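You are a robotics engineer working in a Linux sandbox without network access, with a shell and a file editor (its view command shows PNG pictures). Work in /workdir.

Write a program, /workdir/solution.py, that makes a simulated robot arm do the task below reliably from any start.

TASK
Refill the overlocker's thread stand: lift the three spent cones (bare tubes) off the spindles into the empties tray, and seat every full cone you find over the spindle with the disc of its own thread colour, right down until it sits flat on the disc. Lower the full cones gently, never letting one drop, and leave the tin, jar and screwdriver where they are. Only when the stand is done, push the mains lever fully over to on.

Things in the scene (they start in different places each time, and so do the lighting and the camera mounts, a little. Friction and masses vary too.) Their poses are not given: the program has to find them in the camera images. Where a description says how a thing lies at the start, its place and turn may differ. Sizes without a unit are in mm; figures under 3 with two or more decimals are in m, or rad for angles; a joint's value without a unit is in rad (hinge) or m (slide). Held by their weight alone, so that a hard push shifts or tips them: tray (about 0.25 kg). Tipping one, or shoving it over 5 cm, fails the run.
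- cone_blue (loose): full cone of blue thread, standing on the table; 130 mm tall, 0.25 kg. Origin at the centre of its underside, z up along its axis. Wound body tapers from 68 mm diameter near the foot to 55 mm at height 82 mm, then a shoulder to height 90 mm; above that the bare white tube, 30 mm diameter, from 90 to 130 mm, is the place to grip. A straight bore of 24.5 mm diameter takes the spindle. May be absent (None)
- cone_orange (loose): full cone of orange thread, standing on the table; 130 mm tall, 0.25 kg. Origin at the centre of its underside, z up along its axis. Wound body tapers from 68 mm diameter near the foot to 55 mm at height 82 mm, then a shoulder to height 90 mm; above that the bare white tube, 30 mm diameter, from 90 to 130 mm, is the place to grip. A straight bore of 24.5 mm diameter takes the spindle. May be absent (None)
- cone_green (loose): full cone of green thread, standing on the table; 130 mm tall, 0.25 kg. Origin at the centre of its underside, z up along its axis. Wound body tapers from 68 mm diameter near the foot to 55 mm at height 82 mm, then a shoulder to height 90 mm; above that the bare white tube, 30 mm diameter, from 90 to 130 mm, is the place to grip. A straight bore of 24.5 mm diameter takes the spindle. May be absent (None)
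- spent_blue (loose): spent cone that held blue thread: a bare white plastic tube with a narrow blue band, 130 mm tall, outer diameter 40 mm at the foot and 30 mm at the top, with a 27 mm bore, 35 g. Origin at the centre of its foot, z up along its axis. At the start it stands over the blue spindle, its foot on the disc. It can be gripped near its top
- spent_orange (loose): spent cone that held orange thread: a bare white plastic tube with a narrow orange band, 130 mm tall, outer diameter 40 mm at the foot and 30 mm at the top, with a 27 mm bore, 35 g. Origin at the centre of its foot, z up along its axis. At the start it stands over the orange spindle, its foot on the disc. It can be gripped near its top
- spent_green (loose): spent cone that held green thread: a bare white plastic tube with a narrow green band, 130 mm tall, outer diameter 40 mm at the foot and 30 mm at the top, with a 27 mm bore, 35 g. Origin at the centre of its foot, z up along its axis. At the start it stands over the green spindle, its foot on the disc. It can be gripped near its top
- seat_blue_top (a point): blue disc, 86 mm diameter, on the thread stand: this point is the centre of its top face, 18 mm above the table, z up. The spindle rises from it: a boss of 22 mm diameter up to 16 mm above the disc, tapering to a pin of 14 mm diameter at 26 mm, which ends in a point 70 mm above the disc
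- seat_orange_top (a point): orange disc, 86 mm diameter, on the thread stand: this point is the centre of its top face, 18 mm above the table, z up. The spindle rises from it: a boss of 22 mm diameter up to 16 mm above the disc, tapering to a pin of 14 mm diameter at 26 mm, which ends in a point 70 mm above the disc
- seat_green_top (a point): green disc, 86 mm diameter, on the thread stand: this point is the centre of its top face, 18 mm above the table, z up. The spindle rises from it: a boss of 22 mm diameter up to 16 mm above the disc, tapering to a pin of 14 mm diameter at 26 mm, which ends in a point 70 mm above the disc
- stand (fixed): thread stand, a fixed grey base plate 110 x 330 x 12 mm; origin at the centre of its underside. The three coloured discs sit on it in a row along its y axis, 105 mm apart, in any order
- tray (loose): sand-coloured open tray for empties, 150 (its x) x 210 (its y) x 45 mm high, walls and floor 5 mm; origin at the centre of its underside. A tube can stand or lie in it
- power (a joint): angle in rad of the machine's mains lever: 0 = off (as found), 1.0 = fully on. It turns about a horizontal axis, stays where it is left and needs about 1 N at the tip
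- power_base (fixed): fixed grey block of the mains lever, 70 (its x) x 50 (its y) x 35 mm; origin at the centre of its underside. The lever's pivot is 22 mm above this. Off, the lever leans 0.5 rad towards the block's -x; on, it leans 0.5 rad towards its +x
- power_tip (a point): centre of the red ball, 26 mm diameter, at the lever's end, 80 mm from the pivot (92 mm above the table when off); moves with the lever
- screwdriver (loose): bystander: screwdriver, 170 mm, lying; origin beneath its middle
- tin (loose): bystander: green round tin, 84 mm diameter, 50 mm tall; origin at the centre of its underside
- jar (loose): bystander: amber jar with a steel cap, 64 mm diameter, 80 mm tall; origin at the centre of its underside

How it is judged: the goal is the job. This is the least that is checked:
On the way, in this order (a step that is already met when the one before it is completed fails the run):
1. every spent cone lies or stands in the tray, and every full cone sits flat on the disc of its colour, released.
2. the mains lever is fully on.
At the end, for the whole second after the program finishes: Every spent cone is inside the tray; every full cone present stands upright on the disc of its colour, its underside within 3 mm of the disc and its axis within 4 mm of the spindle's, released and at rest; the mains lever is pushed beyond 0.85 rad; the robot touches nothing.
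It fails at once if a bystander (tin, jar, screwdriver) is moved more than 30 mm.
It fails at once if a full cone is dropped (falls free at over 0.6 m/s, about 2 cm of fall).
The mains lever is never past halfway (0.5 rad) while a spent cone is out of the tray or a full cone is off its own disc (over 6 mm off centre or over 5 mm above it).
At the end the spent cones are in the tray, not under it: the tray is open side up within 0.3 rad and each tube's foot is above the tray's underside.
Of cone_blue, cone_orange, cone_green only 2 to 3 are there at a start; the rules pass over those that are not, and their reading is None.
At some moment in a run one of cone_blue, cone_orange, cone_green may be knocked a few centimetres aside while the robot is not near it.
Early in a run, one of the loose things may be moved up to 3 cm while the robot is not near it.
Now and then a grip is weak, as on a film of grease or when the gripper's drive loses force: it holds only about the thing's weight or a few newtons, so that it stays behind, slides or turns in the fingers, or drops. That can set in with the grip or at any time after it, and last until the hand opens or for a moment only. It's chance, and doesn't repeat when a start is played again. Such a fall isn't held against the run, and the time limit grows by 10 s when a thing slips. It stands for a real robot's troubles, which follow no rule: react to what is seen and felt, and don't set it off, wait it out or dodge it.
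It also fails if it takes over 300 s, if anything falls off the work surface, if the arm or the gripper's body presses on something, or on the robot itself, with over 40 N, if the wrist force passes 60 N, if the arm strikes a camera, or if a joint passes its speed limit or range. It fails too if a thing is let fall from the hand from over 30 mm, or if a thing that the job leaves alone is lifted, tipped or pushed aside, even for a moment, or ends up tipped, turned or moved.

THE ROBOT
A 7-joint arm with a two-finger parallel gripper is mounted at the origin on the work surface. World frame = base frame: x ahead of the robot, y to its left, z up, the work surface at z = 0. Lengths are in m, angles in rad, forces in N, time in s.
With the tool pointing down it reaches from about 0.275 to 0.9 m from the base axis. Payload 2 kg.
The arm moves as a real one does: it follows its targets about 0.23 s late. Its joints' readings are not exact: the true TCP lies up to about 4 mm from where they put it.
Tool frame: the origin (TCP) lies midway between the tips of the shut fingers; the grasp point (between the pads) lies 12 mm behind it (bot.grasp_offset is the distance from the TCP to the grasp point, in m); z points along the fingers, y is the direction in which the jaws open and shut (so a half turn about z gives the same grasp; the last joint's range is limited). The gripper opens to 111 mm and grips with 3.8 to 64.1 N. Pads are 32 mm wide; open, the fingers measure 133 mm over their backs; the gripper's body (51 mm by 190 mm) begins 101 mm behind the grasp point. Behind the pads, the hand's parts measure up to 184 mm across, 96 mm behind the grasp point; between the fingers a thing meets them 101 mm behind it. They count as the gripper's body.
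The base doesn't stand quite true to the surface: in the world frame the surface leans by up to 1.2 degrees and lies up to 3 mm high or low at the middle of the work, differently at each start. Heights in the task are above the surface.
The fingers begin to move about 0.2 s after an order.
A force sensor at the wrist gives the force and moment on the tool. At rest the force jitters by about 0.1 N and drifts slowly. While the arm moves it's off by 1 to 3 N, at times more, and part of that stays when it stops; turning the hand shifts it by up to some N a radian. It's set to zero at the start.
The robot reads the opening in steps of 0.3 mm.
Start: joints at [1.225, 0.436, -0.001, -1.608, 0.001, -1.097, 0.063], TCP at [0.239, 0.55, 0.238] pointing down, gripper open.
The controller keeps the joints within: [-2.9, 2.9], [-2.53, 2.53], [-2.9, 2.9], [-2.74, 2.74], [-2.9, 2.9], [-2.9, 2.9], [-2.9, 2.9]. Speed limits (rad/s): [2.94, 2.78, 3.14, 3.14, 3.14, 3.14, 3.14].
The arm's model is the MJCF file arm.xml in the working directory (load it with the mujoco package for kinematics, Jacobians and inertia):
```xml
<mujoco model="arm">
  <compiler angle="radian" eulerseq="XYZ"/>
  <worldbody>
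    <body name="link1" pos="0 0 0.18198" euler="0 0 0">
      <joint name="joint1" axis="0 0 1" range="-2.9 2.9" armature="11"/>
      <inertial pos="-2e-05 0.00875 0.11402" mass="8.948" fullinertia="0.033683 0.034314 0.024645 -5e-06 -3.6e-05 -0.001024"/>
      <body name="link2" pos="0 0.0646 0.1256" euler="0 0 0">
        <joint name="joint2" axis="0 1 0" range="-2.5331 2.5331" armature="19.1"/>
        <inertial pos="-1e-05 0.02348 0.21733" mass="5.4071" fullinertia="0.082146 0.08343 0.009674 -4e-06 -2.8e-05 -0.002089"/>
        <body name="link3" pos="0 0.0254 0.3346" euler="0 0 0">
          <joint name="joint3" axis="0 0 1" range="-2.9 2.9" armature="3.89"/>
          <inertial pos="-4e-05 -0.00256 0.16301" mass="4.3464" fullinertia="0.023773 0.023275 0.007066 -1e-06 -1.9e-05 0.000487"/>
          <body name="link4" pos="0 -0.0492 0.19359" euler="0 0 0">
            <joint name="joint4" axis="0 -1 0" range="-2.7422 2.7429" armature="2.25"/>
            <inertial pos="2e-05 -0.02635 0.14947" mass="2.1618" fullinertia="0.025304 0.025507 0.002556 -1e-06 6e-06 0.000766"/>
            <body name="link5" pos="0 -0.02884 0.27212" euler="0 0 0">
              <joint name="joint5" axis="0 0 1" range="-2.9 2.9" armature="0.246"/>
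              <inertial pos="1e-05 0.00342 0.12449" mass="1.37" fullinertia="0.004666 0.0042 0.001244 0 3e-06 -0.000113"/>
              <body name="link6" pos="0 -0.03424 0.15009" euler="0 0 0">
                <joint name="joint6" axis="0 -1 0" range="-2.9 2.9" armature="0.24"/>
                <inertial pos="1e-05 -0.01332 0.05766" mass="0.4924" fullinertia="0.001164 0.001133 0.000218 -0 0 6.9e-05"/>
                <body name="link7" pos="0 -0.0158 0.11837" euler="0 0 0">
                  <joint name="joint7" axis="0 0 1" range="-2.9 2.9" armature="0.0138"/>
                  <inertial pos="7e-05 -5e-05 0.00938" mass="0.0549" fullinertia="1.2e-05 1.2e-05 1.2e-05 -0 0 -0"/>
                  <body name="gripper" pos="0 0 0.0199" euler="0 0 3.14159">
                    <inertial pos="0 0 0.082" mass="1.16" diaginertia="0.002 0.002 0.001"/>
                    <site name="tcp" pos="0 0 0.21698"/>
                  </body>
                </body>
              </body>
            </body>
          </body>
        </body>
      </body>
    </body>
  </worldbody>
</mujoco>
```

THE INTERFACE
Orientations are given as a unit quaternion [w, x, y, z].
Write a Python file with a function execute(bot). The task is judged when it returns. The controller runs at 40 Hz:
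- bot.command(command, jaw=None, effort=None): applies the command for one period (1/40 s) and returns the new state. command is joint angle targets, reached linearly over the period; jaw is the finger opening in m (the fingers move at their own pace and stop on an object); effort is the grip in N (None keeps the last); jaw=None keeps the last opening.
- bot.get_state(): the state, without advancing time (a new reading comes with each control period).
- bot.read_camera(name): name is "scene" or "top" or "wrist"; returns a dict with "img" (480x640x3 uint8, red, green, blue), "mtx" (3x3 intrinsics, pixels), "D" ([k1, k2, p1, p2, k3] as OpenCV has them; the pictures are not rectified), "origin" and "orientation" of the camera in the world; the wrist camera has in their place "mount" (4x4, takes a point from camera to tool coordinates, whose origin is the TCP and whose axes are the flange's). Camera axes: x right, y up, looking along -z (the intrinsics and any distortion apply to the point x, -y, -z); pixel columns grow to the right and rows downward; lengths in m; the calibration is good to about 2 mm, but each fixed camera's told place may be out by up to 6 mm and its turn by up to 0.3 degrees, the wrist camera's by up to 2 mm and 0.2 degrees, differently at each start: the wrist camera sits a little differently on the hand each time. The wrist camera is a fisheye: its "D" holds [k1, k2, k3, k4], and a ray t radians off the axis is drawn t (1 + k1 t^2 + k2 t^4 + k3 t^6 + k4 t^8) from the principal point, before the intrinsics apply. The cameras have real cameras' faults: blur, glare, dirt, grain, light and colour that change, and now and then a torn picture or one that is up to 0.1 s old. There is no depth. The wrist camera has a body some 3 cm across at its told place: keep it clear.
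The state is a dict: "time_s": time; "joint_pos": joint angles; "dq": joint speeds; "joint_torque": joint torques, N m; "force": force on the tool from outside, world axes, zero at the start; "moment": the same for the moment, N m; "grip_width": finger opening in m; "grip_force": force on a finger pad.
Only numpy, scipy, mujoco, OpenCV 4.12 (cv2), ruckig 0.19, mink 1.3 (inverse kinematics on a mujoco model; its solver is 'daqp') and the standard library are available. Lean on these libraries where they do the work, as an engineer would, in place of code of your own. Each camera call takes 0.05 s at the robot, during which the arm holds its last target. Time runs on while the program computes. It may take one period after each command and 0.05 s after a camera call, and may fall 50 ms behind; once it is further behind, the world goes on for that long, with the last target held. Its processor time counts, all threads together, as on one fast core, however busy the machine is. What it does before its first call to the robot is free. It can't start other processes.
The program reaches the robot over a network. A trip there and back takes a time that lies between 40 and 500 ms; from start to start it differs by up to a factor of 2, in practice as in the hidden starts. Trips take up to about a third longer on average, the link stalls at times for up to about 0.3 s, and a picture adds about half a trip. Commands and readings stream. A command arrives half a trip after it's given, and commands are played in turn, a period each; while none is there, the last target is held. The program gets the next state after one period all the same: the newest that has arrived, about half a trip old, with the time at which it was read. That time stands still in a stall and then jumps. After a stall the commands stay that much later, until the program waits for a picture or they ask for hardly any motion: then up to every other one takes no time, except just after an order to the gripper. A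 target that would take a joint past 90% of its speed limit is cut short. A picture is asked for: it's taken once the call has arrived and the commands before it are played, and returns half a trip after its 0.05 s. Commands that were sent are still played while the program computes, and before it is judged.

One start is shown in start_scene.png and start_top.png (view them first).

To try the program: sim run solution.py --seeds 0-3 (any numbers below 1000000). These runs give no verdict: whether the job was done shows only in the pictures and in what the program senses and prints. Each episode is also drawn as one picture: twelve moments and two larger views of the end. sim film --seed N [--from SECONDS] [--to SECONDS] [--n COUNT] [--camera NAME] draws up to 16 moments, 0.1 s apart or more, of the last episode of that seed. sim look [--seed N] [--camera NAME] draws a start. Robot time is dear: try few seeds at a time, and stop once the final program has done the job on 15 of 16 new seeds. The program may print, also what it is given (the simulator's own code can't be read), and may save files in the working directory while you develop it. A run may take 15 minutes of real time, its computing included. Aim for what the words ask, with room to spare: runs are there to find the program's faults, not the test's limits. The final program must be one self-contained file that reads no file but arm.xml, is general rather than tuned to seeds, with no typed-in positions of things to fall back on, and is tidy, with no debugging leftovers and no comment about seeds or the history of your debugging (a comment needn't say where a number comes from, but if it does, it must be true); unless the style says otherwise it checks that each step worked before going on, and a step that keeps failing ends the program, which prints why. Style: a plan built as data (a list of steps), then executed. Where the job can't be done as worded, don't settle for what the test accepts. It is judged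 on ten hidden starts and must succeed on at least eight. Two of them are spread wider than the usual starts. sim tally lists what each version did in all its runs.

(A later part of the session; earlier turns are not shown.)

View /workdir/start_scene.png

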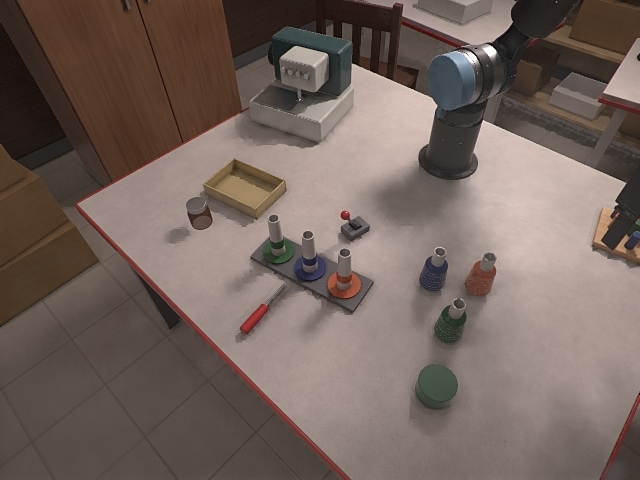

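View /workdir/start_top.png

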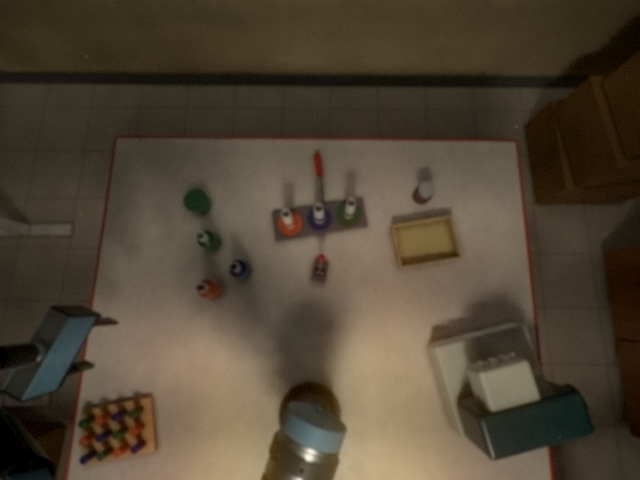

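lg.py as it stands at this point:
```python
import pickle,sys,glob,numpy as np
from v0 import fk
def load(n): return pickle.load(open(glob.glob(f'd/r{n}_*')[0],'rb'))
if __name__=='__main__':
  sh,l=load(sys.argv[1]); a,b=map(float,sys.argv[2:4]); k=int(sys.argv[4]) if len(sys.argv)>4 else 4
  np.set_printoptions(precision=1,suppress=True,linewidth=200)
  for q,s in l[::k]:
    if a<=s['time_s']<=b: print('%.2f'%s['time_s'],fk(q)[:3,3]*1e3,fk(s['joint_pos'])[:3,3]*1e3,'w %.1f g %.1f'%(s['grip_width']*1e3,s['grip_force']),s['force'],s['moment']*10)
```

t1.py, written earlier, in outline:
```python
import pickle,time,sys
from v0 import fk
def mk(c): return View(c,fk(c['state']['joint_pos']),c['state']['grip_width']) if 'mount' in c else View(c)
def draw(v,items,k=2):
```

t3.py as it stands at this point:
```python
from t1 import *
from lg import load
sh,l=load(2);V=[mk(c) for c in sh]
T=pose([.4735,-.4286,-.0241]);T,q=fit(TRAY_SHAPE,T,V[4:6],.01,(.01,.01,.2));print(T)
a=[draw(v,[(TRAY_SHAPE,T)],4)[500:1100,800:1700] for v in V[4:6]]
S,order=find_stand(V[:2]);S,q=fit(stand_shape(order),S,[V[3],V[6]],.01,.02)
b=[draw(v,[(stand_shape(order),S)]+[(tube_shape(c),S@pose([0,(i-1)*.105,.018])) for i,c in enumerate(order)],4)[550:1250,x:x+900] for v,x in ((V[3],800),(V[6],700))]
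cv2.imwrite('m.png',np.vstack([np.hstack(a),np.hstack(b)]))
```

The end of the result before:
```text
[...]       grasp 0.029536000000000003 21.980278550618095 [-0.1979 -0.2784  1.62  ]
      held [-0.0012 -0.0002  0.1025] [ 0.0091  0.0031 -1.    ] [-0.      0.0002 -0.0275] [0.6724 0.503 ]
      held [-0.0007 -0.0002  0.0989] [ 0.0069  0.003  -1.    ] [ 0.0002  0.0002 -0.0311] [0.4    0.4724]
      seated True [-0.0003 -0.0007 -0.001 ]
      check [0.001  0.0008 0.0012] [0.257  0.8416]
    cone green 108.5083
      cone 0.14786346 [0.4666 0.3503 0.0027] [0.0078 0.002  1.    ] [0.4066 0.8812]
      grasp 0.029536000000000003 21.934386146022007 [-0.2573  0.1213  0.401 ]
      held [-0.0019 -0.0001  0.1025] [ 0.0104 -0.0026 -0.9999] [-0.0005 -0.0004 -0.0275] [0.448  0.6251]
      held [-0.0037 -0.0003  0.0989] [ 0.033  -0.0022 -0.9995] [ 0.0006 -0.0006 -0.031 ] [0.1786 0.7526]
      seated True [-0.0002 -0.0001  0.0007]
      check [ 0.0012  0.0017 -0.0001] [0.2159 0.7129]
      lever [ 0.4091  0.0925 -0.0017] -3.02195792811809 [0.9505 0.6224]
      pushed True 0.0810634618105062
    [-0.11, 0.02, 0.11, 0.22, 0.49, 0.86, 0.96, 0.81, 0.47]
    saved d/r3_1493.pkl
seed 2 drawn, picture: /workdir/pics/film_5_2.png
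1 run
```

View /workdir/pics/film_5_2.png

```bash
cd /workdir; python lg.py 3 21 25.5 6; echo; python lg.py 3 72 81 6; echo;  python lg.py 3 140 148 6; cat > t3.py <<'E'
from t1 import *
from lg import load
sh,l=load(3);V=[mk(c) for c in sh]
ims=[draw(v,[],1)[60:330,130:510] for v in V[4:29]]
while len(ims)%5: ims.append(ims[0]*0)
cv2.imwrite('m.png',np.vstack([np.hstack(ims[i:i+5]) for i in range(0,len(ims),5)]))
E
python t3.py
```

View /workdir/m.png

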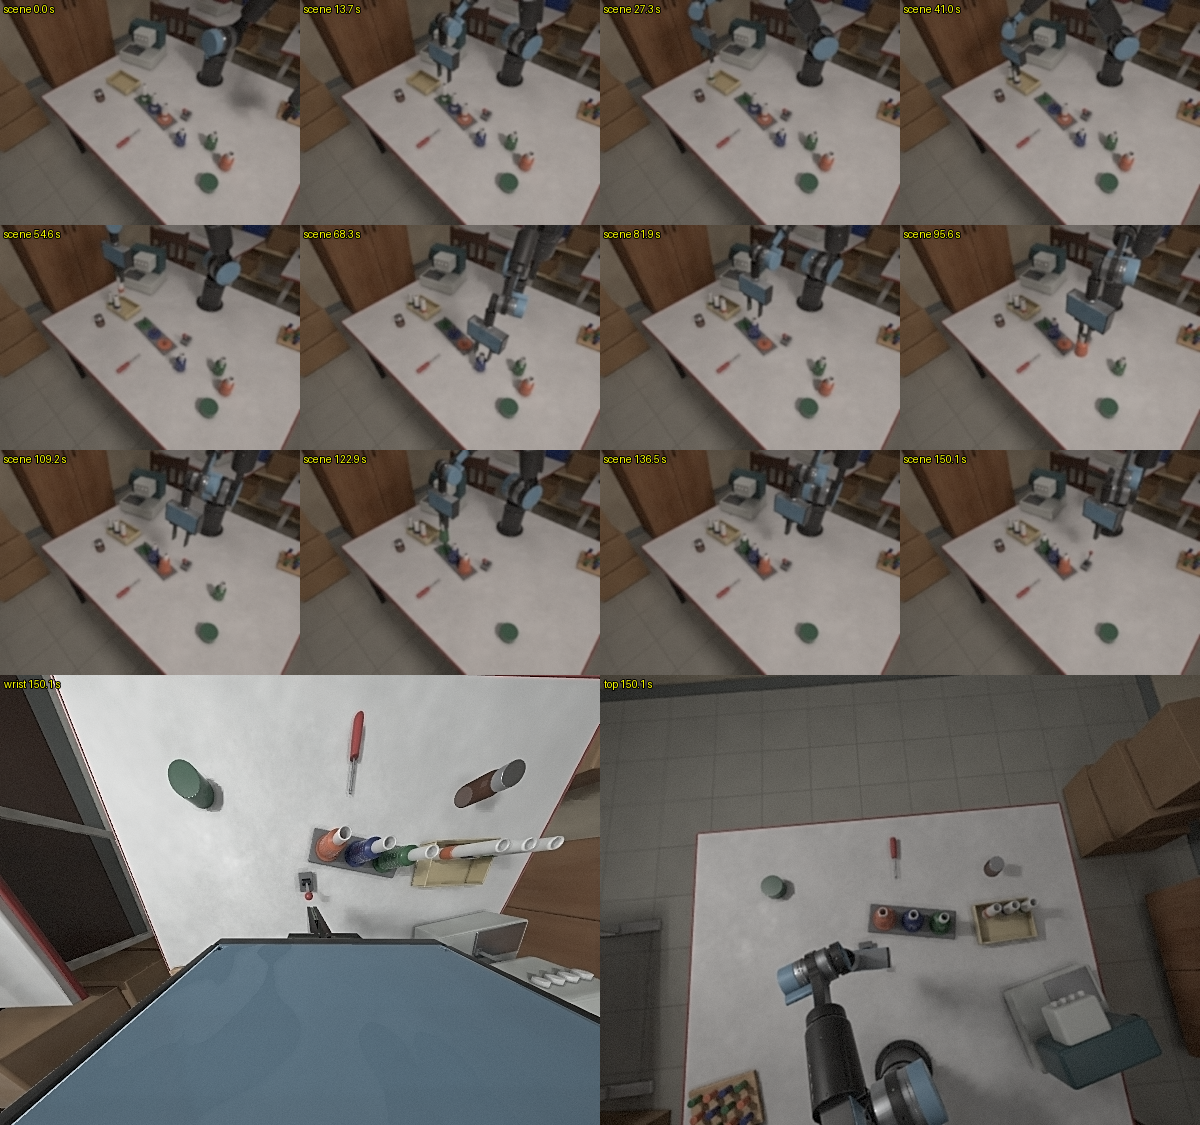

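```text
21.12 [ 511.2 -502.8  152.7] [ 512.2 -503.3  202.4] w 31.2 g 12.0 [-0.4 -0.4  0.8] [ 0.1 -0.  -0.1]
21.27 [ 511.2 -502.8  130.2] [ 511.6 -502.8  183. ] w 31.2 g 12.0 [-0.4  0.3 -0.2] [ 0.2  0.2 -0. ]
21.41 [ 511.2 -502.8  112.4] [ 511.4 -502.6  162.2] w 31.2 g 12.0 [-0.  -0.4 -0.6] [ 0.1  0.  -0. ]
21.56 [ 511.2 -502.8  108.2] [ 511.4 -502.7  140.4] w 31.2 g 12.0 [-0.1 -0.4 -0.4] [0.2 0.  0.1]
21.71 [ 511.2 -502.8  108.2] [ 511.  -502.5  121.1] w 31.2 g 12.0 [-0.7 -0.5 -0.6] [-0.1 -0.1 -0. ]
21.87 [ 511.2 -502.8  108.2] [ 510.9 -502.5  111.1] w 31.2 g 12.0 [ 0.1 -0.8 -0.7] [ 0.1  0.2 -0.2]
22.02 [ 511.2 -502.8  108.2] [ 511.3 -502.9  109.7] w 31.2 g 12.0 [ 0.1 -0.5 -0.1] [1.6 0.3 0. ]
22.17 [ 511.2 -502.8  108.2] [ 511.5 -503.   109.3] w 31.2 g 12.0 [-0.2  0.   0. ] [ 1.6  0.2 -0. ]
22.31 [ 511.2 -502.8  108.2] [ 511.4 -502.9  108.7] w 31.2 g 12.0 [ 0.   0.1 -0.1] [ 1.2  0.  -0.1]
22.47 [ 511.3 -502.9  107.4] [ 511.3 -502.9  108.3] w 31.2 g 12.0 [-0.1 -0.4 -0.3] [ 0.8 -0.  -0. ]
22.62 [ 511.3 -502.9  105.9] [ 511.3 -502.8  108.2] w 31.2 g 12.0 [-0.1 -0.5 -0.3] [ 0.7  0.1 -0.1]
22.76 [ 511.3 -502.9  104.4] [ 511.4 -502.9  107.8] w 31.2 g 12.0 [-0.3 -0.5  0. ] [ 0.9 -0.   0. ]
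22.92 [ 511.3 -502.9  102.9] [ 511.3 -502.9  106.4] w 31.2 g 12.0 [-0.1 -0.   0. ] [ 0.7 -0.  -0.1]
23.06 [ 511.3 -502.9  101.4] [ 511.3 -502.9  105. ] w 31.2 g 12.0 [-0.3 -0.1  0. ] [ 1.  -0.1 -0. ]
23.22 [ 511.3 -502.9   99.9] [ 511.2 -502.9  103.5] w 31.2 g 12.0 [-0.1  0.2  0. ] [ 1.1  0.1 -0.1]
23.37 [ 511.3 -502.9   98.4] [ 511.2 -502.9  102. ] w 31.2 g 12.0 [-0.3  0.5  0.3] [ 1.3  0.1 -0. ]
23.52 [ 511.3 -502.9   96.9] [ 511.2 -502.9  100.5] w 31.2 g 12.0 [-0.5  0.1  0.1] [ 1.4  0.  -0. ]
23.67 [ 511.3 -502.9   95.4] [ 511.2 -502.9   99.1] w 31.2 g 12.0 [-0.3  0.2 -0.1] [1.7 0.  0. ]
23.82 [ 511.2 -503.    98. ] [ 511.3 -503.    97.9] w 31.2 g 12.2 [-1.1  1.  11.1] [ 3.9  1.1 -0. ]
23.97 [ 511.2 -503.    98. ] [ 511.5 -503.4   97.9] w 31.2 g 12.4 [-1.8  2.3 16.4] [7.5 2.8 0.2]
24.12 [ 511.2 -503.    98. ] [ 511.6 -503.5   97.9] w 31.2 g 12.4 [-1.6  2.9 16.5] [8.8 3.  0.2]
24.24 [ 511.2 -503.    98. ] [ 511.4 -503.4   97.5] w 41.7 g 0.0 [-0.1  0.2 -0.3] [0.2 0.1 0. ]
24.42 [ 511.2 -503.    98.8] [ 511.4 -503.3   97.5] w 46.0 g 0.0 [-0.  -0.4  0.3] [-0.1 -0.1 -0. ]
24.56 [ 511.2 -503.   109.2] [ 511.2 -503.1   97.5] w 46.0 g 0.0 [ 0.1 -0.3  0.4] [ 0.1  0.  -0. ]
24.71 [ 511.2 -503.   127. ] [ 510.9 -502.8   97.5] w 46.0 g 0.0 [-0.2 -0.7  0.2] [0. 0. 0.]
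24.87 [ 511.2 -503.   143.1] [ 510.  -502.1  101.6] w 46.0 g 0.0 [ 0.  -0.4 -0.4] [0.  0.1 0. ]
25.02 [ 511.2 -503.   148. ] [ 510.8 -502.8  116.4] w 46.0 g 0.0 [-0.1  0.4 -0.4] [ 0.1 -0.  -0.1]
25.17 [ 511.2 -503.   148.8] [ 511.5 -503.4  133.9] w 46.0 g 0.0 [ 0.2 -0.   0.2] [ 0.1  0.  -0. ]
25.32 [ 511.2 -503.   158.8] [ 511.7 -503.6  144.5] w 46.0 g 0.0 [-0.4 -0.5 -0.1] [ 0.1 -0.2 -0. ]
25.46 [ 511.2 -503.   174. ] [ 511.  -503.   147.5] w 46.0 g 0.0 [-0.6 -0.2 -0.2] [ 0.1 -0.2 -0.1]

72.03 [621.9 -25.2 212.3] [631.1  49.2 212.9] w 29.5 g 22.0 [ 0.1  0.1 -2.3] [ 0.1 -0.3  0. ]
72.17 [599.7 -49.3 212.3] [633.   16.5 212.4] w 29.5 g 22.0 [ 0.9 -0.3 -1.5] [ 0.1 -0.9 -0. ]
72.32 [571.2 -65.9 212.3] [626.  -13.4 211.1] w 29.5 g 22.0 [ 1.  -0.1 -2. ] [-0.2 -0.9  0.1]
72.47 [541.7 -76.5 212.2] [606.8 -41.4 211.2] w 29.5 g 22.0 [ 0.5  0.1 -2.3] [-0.5 -0.5 -0. ]
72.62 [520.1 -82.  212.2] [581.4 -60.6 212.1] w 29.5 g 22.0 [-0.4  0.  -2.6] [-0.5 -0.2 -0. ]
72.78 [509.2 -84.3 212.2] [553.3 -73.5 212.7] w 29.5 g 22.0 [-0.9 -0.4 -2.3] [-0.3  0.5 -0.1]
72.92 [507.3 -84.7 212.2] [529.8 -80.9 213.3] w 29.5 g 22.0 [-1.4 -1.  -2.2] [-0.2  0.8 -0.1]
73.08 [507.3 -84.7 212.2] [515.6 -84.1 213.3] w 29.5 g 22.0 [-0.3 -0.2 -2.8] [-0.   0.9 -0. ]
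73.22 [507.3 -84.7 212.2] [510.2 -84.5 212.5] w 29.5 g 22.0 [-0.4 -0.  -2.3] [0.1 0.5 0.1]
73.38 [507.3 -84.7 212.2] [508.4 -84.4 211.8] w 29.5 g 22.0 [-0.2 -0.1 -2.3] [ 0.1  0.2 -0. ]
73.52 [507.3 -84.7 212.2] [507.8 -84.4 211.8] w 29.5 g 22.0 [-0.4 -0.2 -2.2] [ 0.2  0.1 -0. ]
73.92 [507.3 -84.7 212.1] [507.4 -84.6 212.2] w 29.5 g 22.0 [-0.2  0.1 -2.2] [0.1 0.1 0.1]
74.08 [507.3 -84.7 207.1] [507.3 -84.7 212.2] w 29.5 g 22.0 [-0.2  0.1 -2.2] [ 0.1  0.1 -0.2]
74.22 [507.3 -84.8 200. ] [507.4 -84.7 212.1] w 29.5 g 22.0 [-0.2  0.1 -2.1] [0.1 0.1 0.1]
74.37 [507.3 -84.8 199.3] [507.8 -84.8 209.9] w 29.5 g 22.0 [-0.   0.1 -2.1] [ 0.1 -0.  -0.1]
74.52 [507.3 -84.8 199.3] [507.2 -84.8 203.3] w 29.5 g 22.0 [-0.4  0.  -2.8] [ 0.   0.2 -0.1]
74.67 [507.3 -84.8 199.3] [507.  -84.8 199.8] w 29.5 g 22.0 [-0.2  0.2 -2.4] [ 0.2 -0.  -0.1]
74.83 [507.3 -84.8 199.3] [507.4 -84.8 199.6] w 29.5 g 22.0 [-0.1  0.1 -2.4] [ 0.2  0.  -0. ]
74.97 [507.3 -84.8 193.3] [507.3 -84.8 199.5] w 29.5 g 22.0 [-0.3  0.2 -2.4] [ 0.1  0.1 -0. ]
75.12 [507.3 -84.8 187.3] [507.5 -84.8 199. ] w 29.5 g 22.0 [-0.3  0.3 -2.1] [ 0.1  0.2 -0. ]
75.28 [507.3 -84.8 181.3] [507.5 -84.9 195.1] w 29.5 g 22.0 [-0.3  0.4 -1.9] [ 0.2  0.1 -0.1]
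75.42 [507.3 -84.8 175.3] [507.2 -84.8 189.1] w 29.5 g 22.0 [-0.4 -0.1 -2.7] [ 0.2  0.3 -0. ]
75.58 [507.3 -84.8 169.3] [507.3 -84.8 183.3] w 29.5 g 22.0 [-0.8  0.1 -2.1] [ 0.2  0.  -0. ]
75.72 [507.3 -84.8 163.3] [507.3 -84.8 177.4] w 29.5 g 22.0 [-0.3 -0.1 -2.5] [ 0.2  0.1 -0.1]
75.87 [507.3 -84.8 157.3] [507.4 -84.8 171.8] w 29.5 g 22.0 [-0.1 -0.  -1.9] [0.1 0.1 0. ]
76.03 [507.3 -84.8 152. ] [507.4 -84.8 165.5] w 29.5 g 22.0 [-0.3  0.  -2.1] [ 0.1  0.  -0.1]
76.17 [507.3 -84.8 148.2] [507.4 -84.8 159.5] w 29.5 g 22.0 [ 0.   0.4 -2.4] [ 0.2  0.1 -0.1]
76.33 [507.3 -84.8 145.4] [507.3 -84.8 154.1] w 29.5 g 22.0 [-0.2  0.1 -2.3] [ 0.2  0.1 -0. ]
76.47 [507.3 -84.8 143.2] [507.3 -84.8 150. ] w 29.5 g 22.0 [-0.2  0.  -2.3] [ 0.2  0.1 -0. ]
76.62 [507.3 -84.8 140.9] [507.3 -84.8 146.7] w 29.5 g 22.0 [-0.5 -0.3 -2. ] [ 0.2  0.1 -0. ]
76.78 [507.3 -84.8 138.7] [507.4 -84.8 144.2] w 29.5 g 22.0 [-0.2 -0.2 -2.4] [ 0.2  0.1 -0.1]
76.92 [507.3 -84.8 136.4] [507.4 -84.8 142. ] w 29.5 g 22.0 [-0.1 -0.  -2.3] [ 0.1  0.1 -0.1]
77.07 [507.3 -84.8 134.2] [507.4 -84.8 139.7] w 29.5 g 22.0 [-0.1  0.2 -2.2] [0.2 0.2 0.1]
77.22 [507.3 -84.8 131.9] [507.3 -84.8 137.4] w 29.5 g 22.0 [ 0.2 -0.4 -2.2] [0.1 0.1 0.1]
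77.37 [507.3 -84.8 129.7] [507.4 -84.8 135.1] w 29.5 g 22.0 [-0.2 -0.  -2.1] [ 0. -0. -0.]
77.53 [507.3 -84.8 127.4] [507.2 -84.7 132.7] w 29.5 g 21.9 [-0.4 -0.3 -1.8] [-1.4  1.5 -0. ]
77.67 [507.3 -84.8 125.2] [507.2 -84.7 130.5] w 29.5 g 21.9 [-0.2 -0.5 -1.8] [-1.4  1.6  0. ]
77.82 [507.3 -84.8 123.2] [507.2 -84.7 128.3] w 29.5 g 21.9 [-0.5 -0.2 -2. ] [-1.2  1.8  0. ]
77.97 [507.3 -84.8 121.9] [507.3 -84.7 126. ] w 29.5 g 21.9 [-0.6 -0.4 -2.5] [-0.9  1.9 -0.1]
78.12 [507.3 -84.8 120.9] [507.3 -84.7 124.1] w 29.5 g 21.9 [-0.9 -0.4 -2.5] [-0.9  1.9 -0.1]
78.28 [507.3 -84.8 120. ] [507.3 -84.7 122.5] w 29.5 g 21.9 [-0.5 -0.7 -2.1] [-0.6  2.1  0.1]
78.42 [507.3 -84.8 119.1] [507.3 -84.7 121.4] w 29.5 g 21.9 [-0.5 -0.7 -2.3] [-0.6  2.3 -0. ]
78.58 [507.3 -84.8 118.2] [507.3 -84.7 120.4] w 29.5 g 21.9 [-0.7 -0.6 -2.2] [-0.6  2.3  0. ]
78.72 [507.3 -84.8 117.3] [507.4 -84.7 119.5] w 29.5 g 21.9 [-0.9 -0.2 -2.2] [-0.5  2.3  0.1]
78.88 [507.3 -84.8 116.4] [507.3 -84.7 118.5] w 29.5 g 22.0 [-0.6 -0.1 -2. ] [-0.4  2.3 -0. ]
79.03 [507.3 -84.8 115.5] [507.3 -84.8 117.7] w 29.5 g 22.0 [-2.  -0.4  3.2] [-0.9  5.  -0.1]
79.17 [507.2 -84.8 117.6] [507.2 -84.8 117.6] w 29.5 g 22.0 [-4.5 -0.6 12.5] [-1.3  9.7 -0. ]
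79.33 [507.2 -84.8 117.6] [507.1 -84.8 117.5] w 29.5 g 22.0 [-5.9 -0.8 19.3] [-1.6 12.8 -0.2]
79.47 [507.2 -84.8 117.6] [507.9 -84.7 117.4] w 39.5 g 0.0 [ 0.9  0.2 -0.1] [ 0.2 -0.9  0. ]
79.62 [507.2 -84.8 117.6] [507.9 -84.8 117.4] w 67.3 g 0.0 [ 0.   0.1 -0. ] [ 0.  -0.1 -0. ]
79.77 [507.2 -84.8 118.4] [507.5 -84.7 117.4] w 69.9 g 0.0 [-0.1 -0.2  0. ] [ 0. -0. -0.]
79.92 [507.2 -84.8 128.9] [507.3 -84.7 117.4] w 69.9 g 0.0 [-0.1 -0.  -0.2] [0.1 0.1 0. ]
80.08 [507.2 -84.8 146.6] [506.4 -84.6 117.7] w 69.9 g 0.0 [-0.3  0.2 -0.8] [ 0.1 -0.  -0. ]
80.22 [507.2 -84.8 162.7] [506.  -84.6 125.1] w 69.9 g 0.0 [-0.  -0.4 -0.8] [ 0.1 -0.  -0. ]
80.38 [507.2 -84.8 167.6] [507.3 -84.7 141.2] w 69.9 g 0.0 [ 0.2 -0.4  0.1] [ 0. -0. -0.]
80.52 [507.2 -84.8 168.4] [508.  -84.8 156.5] w 69.9 g 0.0 [ 0.2 -0.4 -0.1] [ 0.1  0.1 -0. ]
80.67 [507.2 -84.7 177.5] [508.  -84.8 165. ] w 69.9 g 0.0 [-0.   0.  -0.1] [0.1 0.1 0. ]
80.82 [507.2 -84.8 188.2] [506.9 -84.7 167. ] w 69.9 g 0.0 [-0.2  0.1 -0.3] [-0.  -0.   0.1]
80.97 [507.2 -84.8 190. ] [506.6 -84.7 173.9] w 69.9 g 0.0 [-0.  -0.4 -0.5] [ 0.1 -0.  -0. ]

140.12 [478.1 100.9  99.1] [478.6 101.  112.2] w 0.6 g 0.0 [ 0.1  0.2 -0. ] [-0.  -0.1  0.1]
140.28 [478.1 100.9  93.1] [478.8 101.1 107.9] w 0.6 g 0.0 [-0.4  0.4  0.1] [ 0.1 -0.  -0. ]
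140.42 [478.1 100.9  87.2] [478.3 101.  101.8] w 0.6 g 0.0 [-0.6  0.4 -0.1] [ 0.1  0.1 -0. ]
140.57 [478.1 100.9  81.9] [478.2 101.   95.6] w 0.6 g 0.0 [ 0.   0.3 -0. ] [-0. -0. -0.]
140.57 [478.1 100.9  81.4] [478.2 101.   95.6] w 0.6 g 0.0 [ 0.   0.3 -0. ] [-0. -0. -0.]
140.88 [478.1 100.9  81.4] [477.9 100.9  84.8] w 0.6 g 0.0 [-0.2  0.   0.5] [ 0.1  0.  -0.1]
141.03 [478.1 100.9  81.4] [478.2 101.   83.2] w 0.6 g 0.0 [-0.2  0.1  0. ] [ 0.1 -0.1 -0.1]
141.17 [478.1 100.9  81.4] [478.2 101.   82.1] w 0.6 g 0.0 [ 0.   0.3 -0.2] [ 0.1  0.1 -0.2]
141.32 [476.2 100.7  81.4] [478.2 101.   81.7] w 0.6 g 0.0 [ 0.1  0.  -0.3] [ 0.   0.1 -0. ]
141.47 [470.3 100.   81.4] [478.2 101.   81.6] w 0.6 g 0.0 [ 0.2  0.1 -0.3] [ 0.1 -0.1 -0. ]
141.62 [464.3  99.3  81.4] [476.4 100.6  80.7] w 0.6 g 0.0 [ 0.4 -0.3 -0.1] [ 0.1 -0.2 -0.1]
141.77 [458.3  98.6  81.4] [473.3 100.3  80.7] w 0.6 g 1.3 [ 2.6 -1.3  2.4] [-2.5 -5.8  0.2]
141.92 [452.4  97.8  81.4] [468.   99.8  81.8] w 0.6 g 1.4 [2.7 0.4 2.7] [ 0.8 -5.8  0. ]
142.07 [446.4  97.1  81.4] [460.4  98.8  81.5] w 0.6 g 1.0 [1.6 0.1 1.7] [ 0.5 -3.8  0. ]
142.22 [440.5  96.4  81.4] [454.2  98.   81.3] w 0.6 g 0.8 [1.2 0.2 1.7] [ 0.3 -2.9 -0.1]
142.37 [434.5  95.7  81.4] [448.7  97.3  81.3] w 0.6 g 0.7 [1.1 0.1 1.2] [ 0.5 -2.6 -0. ]
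142.52 [428.6  95.   81.4] [442.8  96.6  81.4] w 0.6 g 0.6 [1.  0.3 0.8] [ 0.3 -2.2  0. ]
142.68 [422.6  94.3  81.4] [436.5  95.9  81.4] w 0.6 g 0.5 [0.7 0.1 1.2] [ 0.3 -2.1  0.1]
142.82 [416.6  93.5  81.4] [430.9  95.3  81.4] w 0.6 g 0.4 [0.9 0.5 0.6] [ 0.2 -1.7  0. ]
142.97 [410.8  92.8  81.4] [424.7  94.5  81.4] w 0.6 g 0.4 [0.6 0.1 0.7] [ 0.5 -1.6 -0. ]
143.12 [406.4  92.3  81.4] [419.1  93.9  81.4] w 0.6 g 0.4 [ 0.7  0.4 -0.8] [ 0.9 -1.7 -0.1]
143.28 [403.6  92.   81.4] [412.9  93.1  81.4] w 0.6 g 0.4 [ 0.4 -0.  -1. ] [ 0.4 -1.9 -0.1]
143.42 [401.7  91.8  81.4] [408.5  92.6  81.5] w 0.6 g 0.4 [ 0.8  0.2 -1. ] [ 0.3 -2.  -0.1]
143.57 [400.5  91.6  81.4] [405.   92.2  81.5] w 0.6 g 0.4 [ 0.6  0.3 -0.8] [ 0.3 -2.1 -0. ]
143.72 [399.5  91.5  81.4] [402.7  91.9  81.4] w 0.6 g 0.5 [ 0.4 -0.1 -1.1] [ 0.6 -2.2 -0. ]
143.87 [398.4  91.4  81.4] [401.2  91.7  81.4] w 0.6 g 0.5 [ 0.9  0.3 -1.2] [ 0.4 -2.1 -0. ]
144.03 [397.4  91.2  81.4] [399.9  91.6  81.4] w 0.6 g 0.5 [ 0.9  0.4 -1.1] [ 0.5 -2.2 -0.1]
144.17 [396.3  91.1  81.4] [398.9  91.5  81.4] w 0.6 g 0.5 [ 0.8  0.7 -1.1] [ 0.3 -2.4 -0.2]
144.32 [395.3  91.   81.4] [397.9  91.3  81.4] w 0.6 g 0.7 [ 0.8  0.3 -1.5] [ 0.4 -2.9 -0. ]
144.47 [394.2  90.9  81.4] [397.7  91.4  81.5] w 0.6 g 2.0 [ 4.3 -1.2 -3.6] [ -2.6 -10.1   0. ]
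144.62 [398.   91.5  81.5] [397.7  91.5  81.6] w 0.6 g 3.2 [ 6.6 -1.9 -6.3] [ -4.1 -15.8   0.3]
144.78 [404.1  92.2  81.5] [397.7  91.6  81.8] w 0.6 g 3.3 [ 7.1 -1.5 -5.7] [ -3.4 -16.1   0.1]
144.93 [409.5  92.9  81.5] [397.8  91.7  82. ] w 0.6 g 1.2 [ 2.1  0.2 -2.3] [-0.2 -5.6 -0. ]
145.07 [409.6  92.9  81.9] [400.9  92.2  82.1] w 0.6 g 0.0 [-0.6  0.4 -0.1] [ 0.1  0.2 -0. ]
145.22 [409.6  92.9  90.5] [406.9  92.8  81.4] w 0.6 g 0.0 [-0.4  0.1 -0.3] [ 0.1 -0.1  0. ]
145.38 [409.6  92.9 116.3] [408.2  92.6  81.6] w 0.6 g 0.0 [-0.4 -0.1 -0.4] [ 0.  -0.1  0.1]
145.53 [409.6  92.9 152.6] [407.8  92.4  87.5] w 0.6 g 0.0 [ 0.3 -0.1 -0.5] [ 0.   0.1 -0. ]
145.56 [409.6  92.9 183.7] [407.8  92.4  90.7] w 0.6 g 0.0 [-0.2 -0.2 -0.4] [ 0.  0. -0.]
145.82 [409.6  92.9 198.3] [410.7  93.3 137. ] w 0.6 g 0.0 [0.4 0.2 0.8] [ 0.1 -0.3  0. ]
145.97 [409.6  92.9 200. ] [410.3  93.2 151. ] w 0.6 g 0.0 [-0.   0.2 -0.6] [ 0.   0.  -0.1]
146.12 [409.3  92.9 200. ] [408.8  92.7 170.1] w 0.6 g 0.0 [0.4 0.5 0.1] [ 0.   0.2 -0. ]
146.27 [407.1  92.9 200. ] [410.1  93.1 188.8] w 0.6 g 0.0 [-0.1  0.2  0.8] [-0.  -0.  -0.1]
146.42 [402.5  92.9 200. ] [409.8  93.  196.9] w 0.6 g 0.0 [-0.1 -0.1  0.1] [ 0.1 -0.1 -0.1]
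146.57 [396.2  92.8 200. ] [408.8  92.7 198.2] w 0.6 g 0.0 [-0.3  0.4 -0.3] [ 0.1  0.1 -0.1]
146.72 [389.4  92.7 200. ] [407.9  92.4 199.3] w 0.6 g 0.0 [-0.1  0.4 -0. ] [-0.1 -0.3 -0.1]
146.88 [382.7  92.6 200. ] [403.1  92.  199.5] w 0.6 g 0.0 [ 0.4  0.4 -0. ] [ 0.1 -0.   0.1]
147.03 [376.   92.4 200. ] [397.1  91.9 199.6] w 0.6 g 0.0 [0.5 0.2 0. ] [-0.1  0.   0. ]
147.17 [369.4  92.3 200. ] [391.   91.8 199.7] w 0.6 g 0.0 [ 0.5  0.4 -0.4] [-0.  -0.  -0.1]
147.32 [364.2  92.3 200. ] [383.9  91.8 199.7] w 0.6 g 0.0 [ 0.3 -0.5  0.2] [0.  0.  0.1]
147.47 [361.4  92.2 200. ] [377.6  91.7 199.7] w 0.6 g 0.0 [-0.7 -0.  -0.3] [0.1 0.1 0.1]
147.62 [360.7  92.2 200. ] [370.8  91.7 199.8] w 0.6 g 0.0 [-0.3  0.1  0.2] [-0.   0.1 -0.1]
147.77 [360.7  92.2 200. ] [365.8  91.7 199.9] w 0.6 g 0.0 [-0.7 -0.4 -0.3] [0.1 0.1 0. ]
147.92 [360.7  92.2 200. ] [362.6  91.7 199.9] w 0.6 g 0.0 [-0.   0.1  0. ] [0.1 0.  0. ]
```

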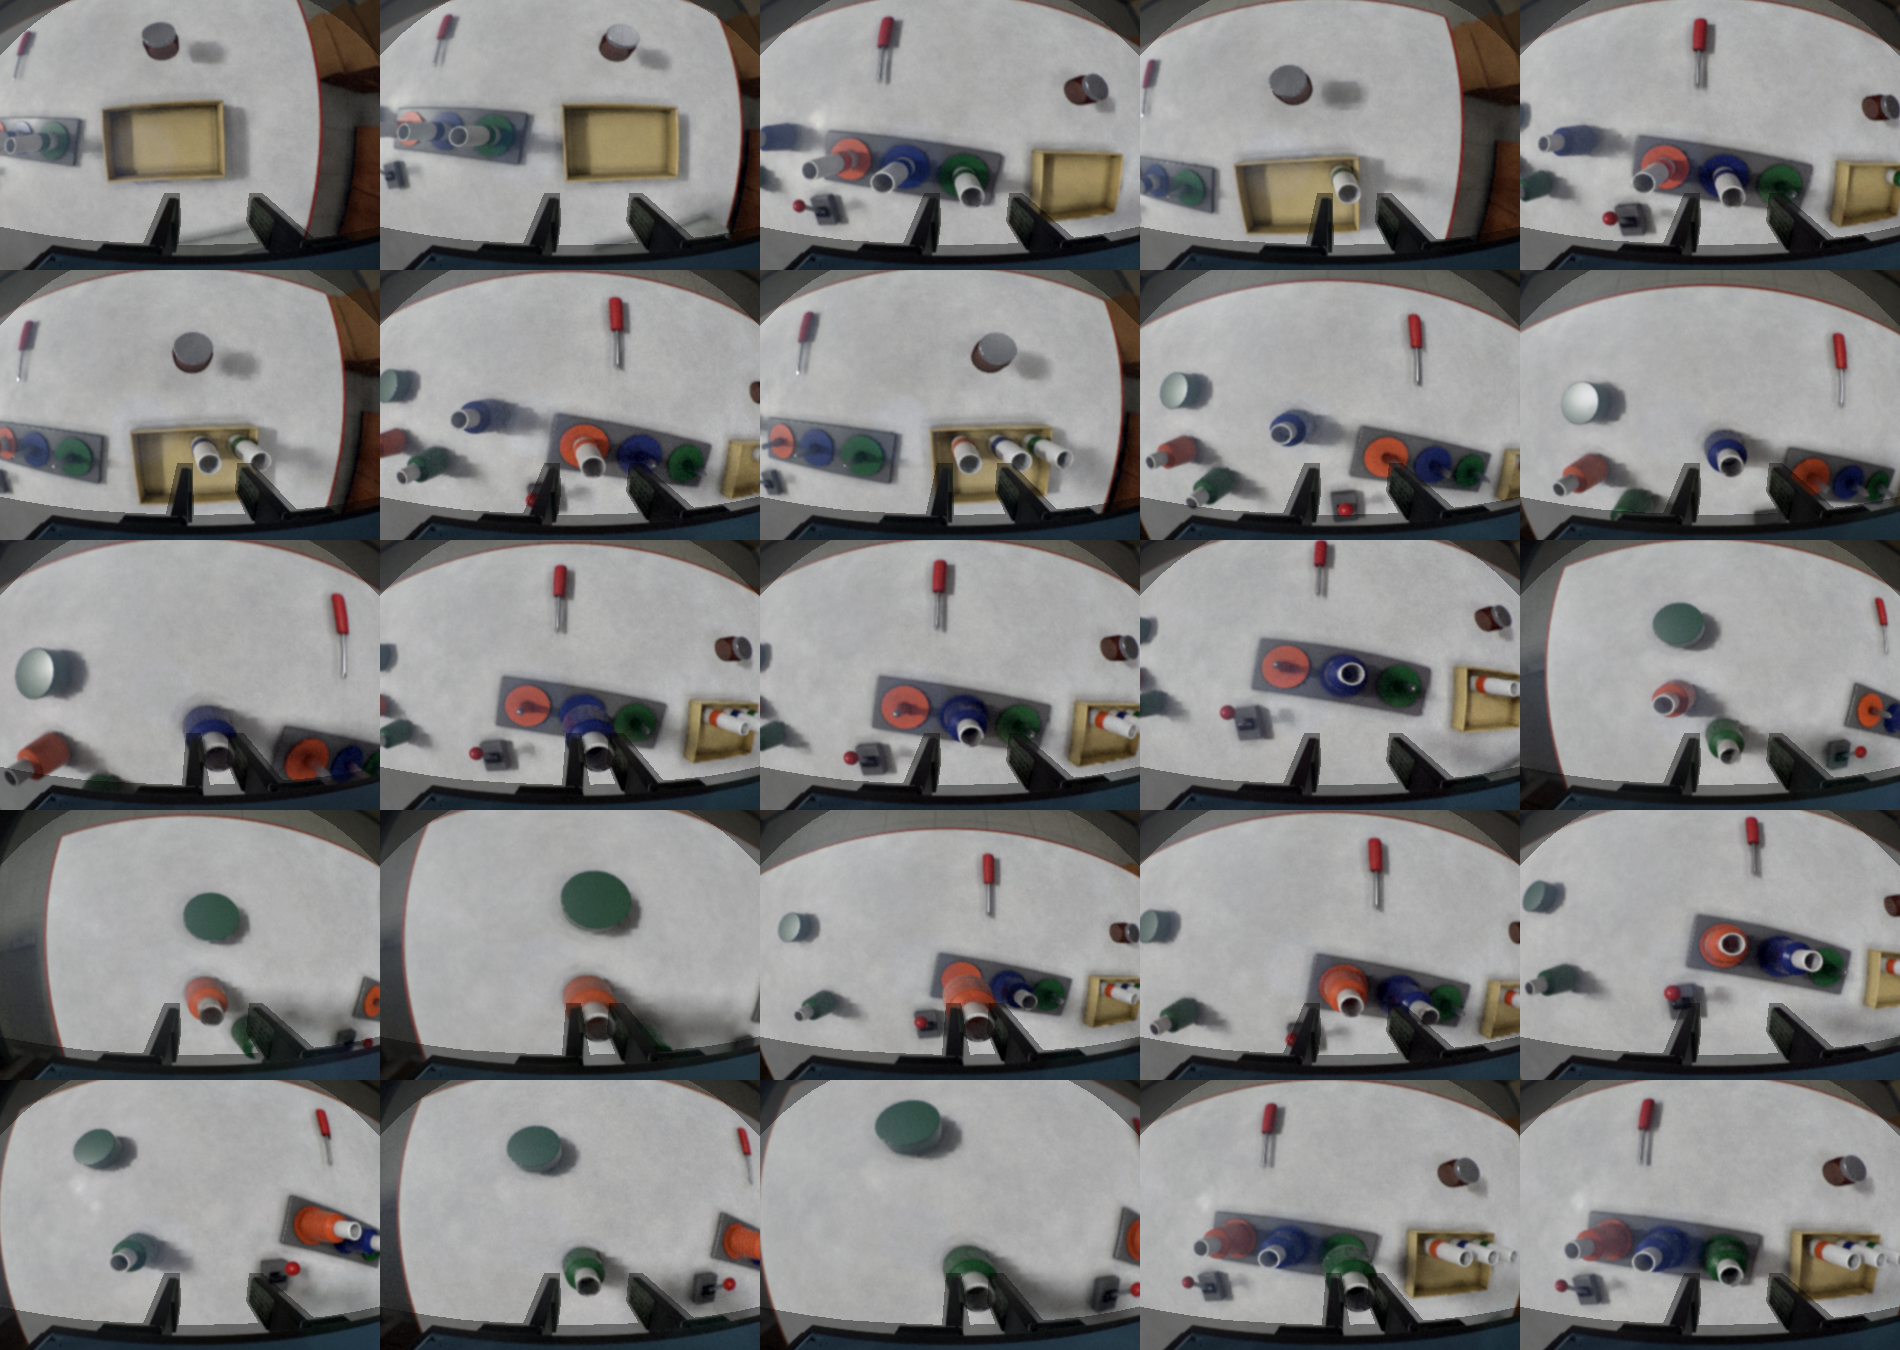

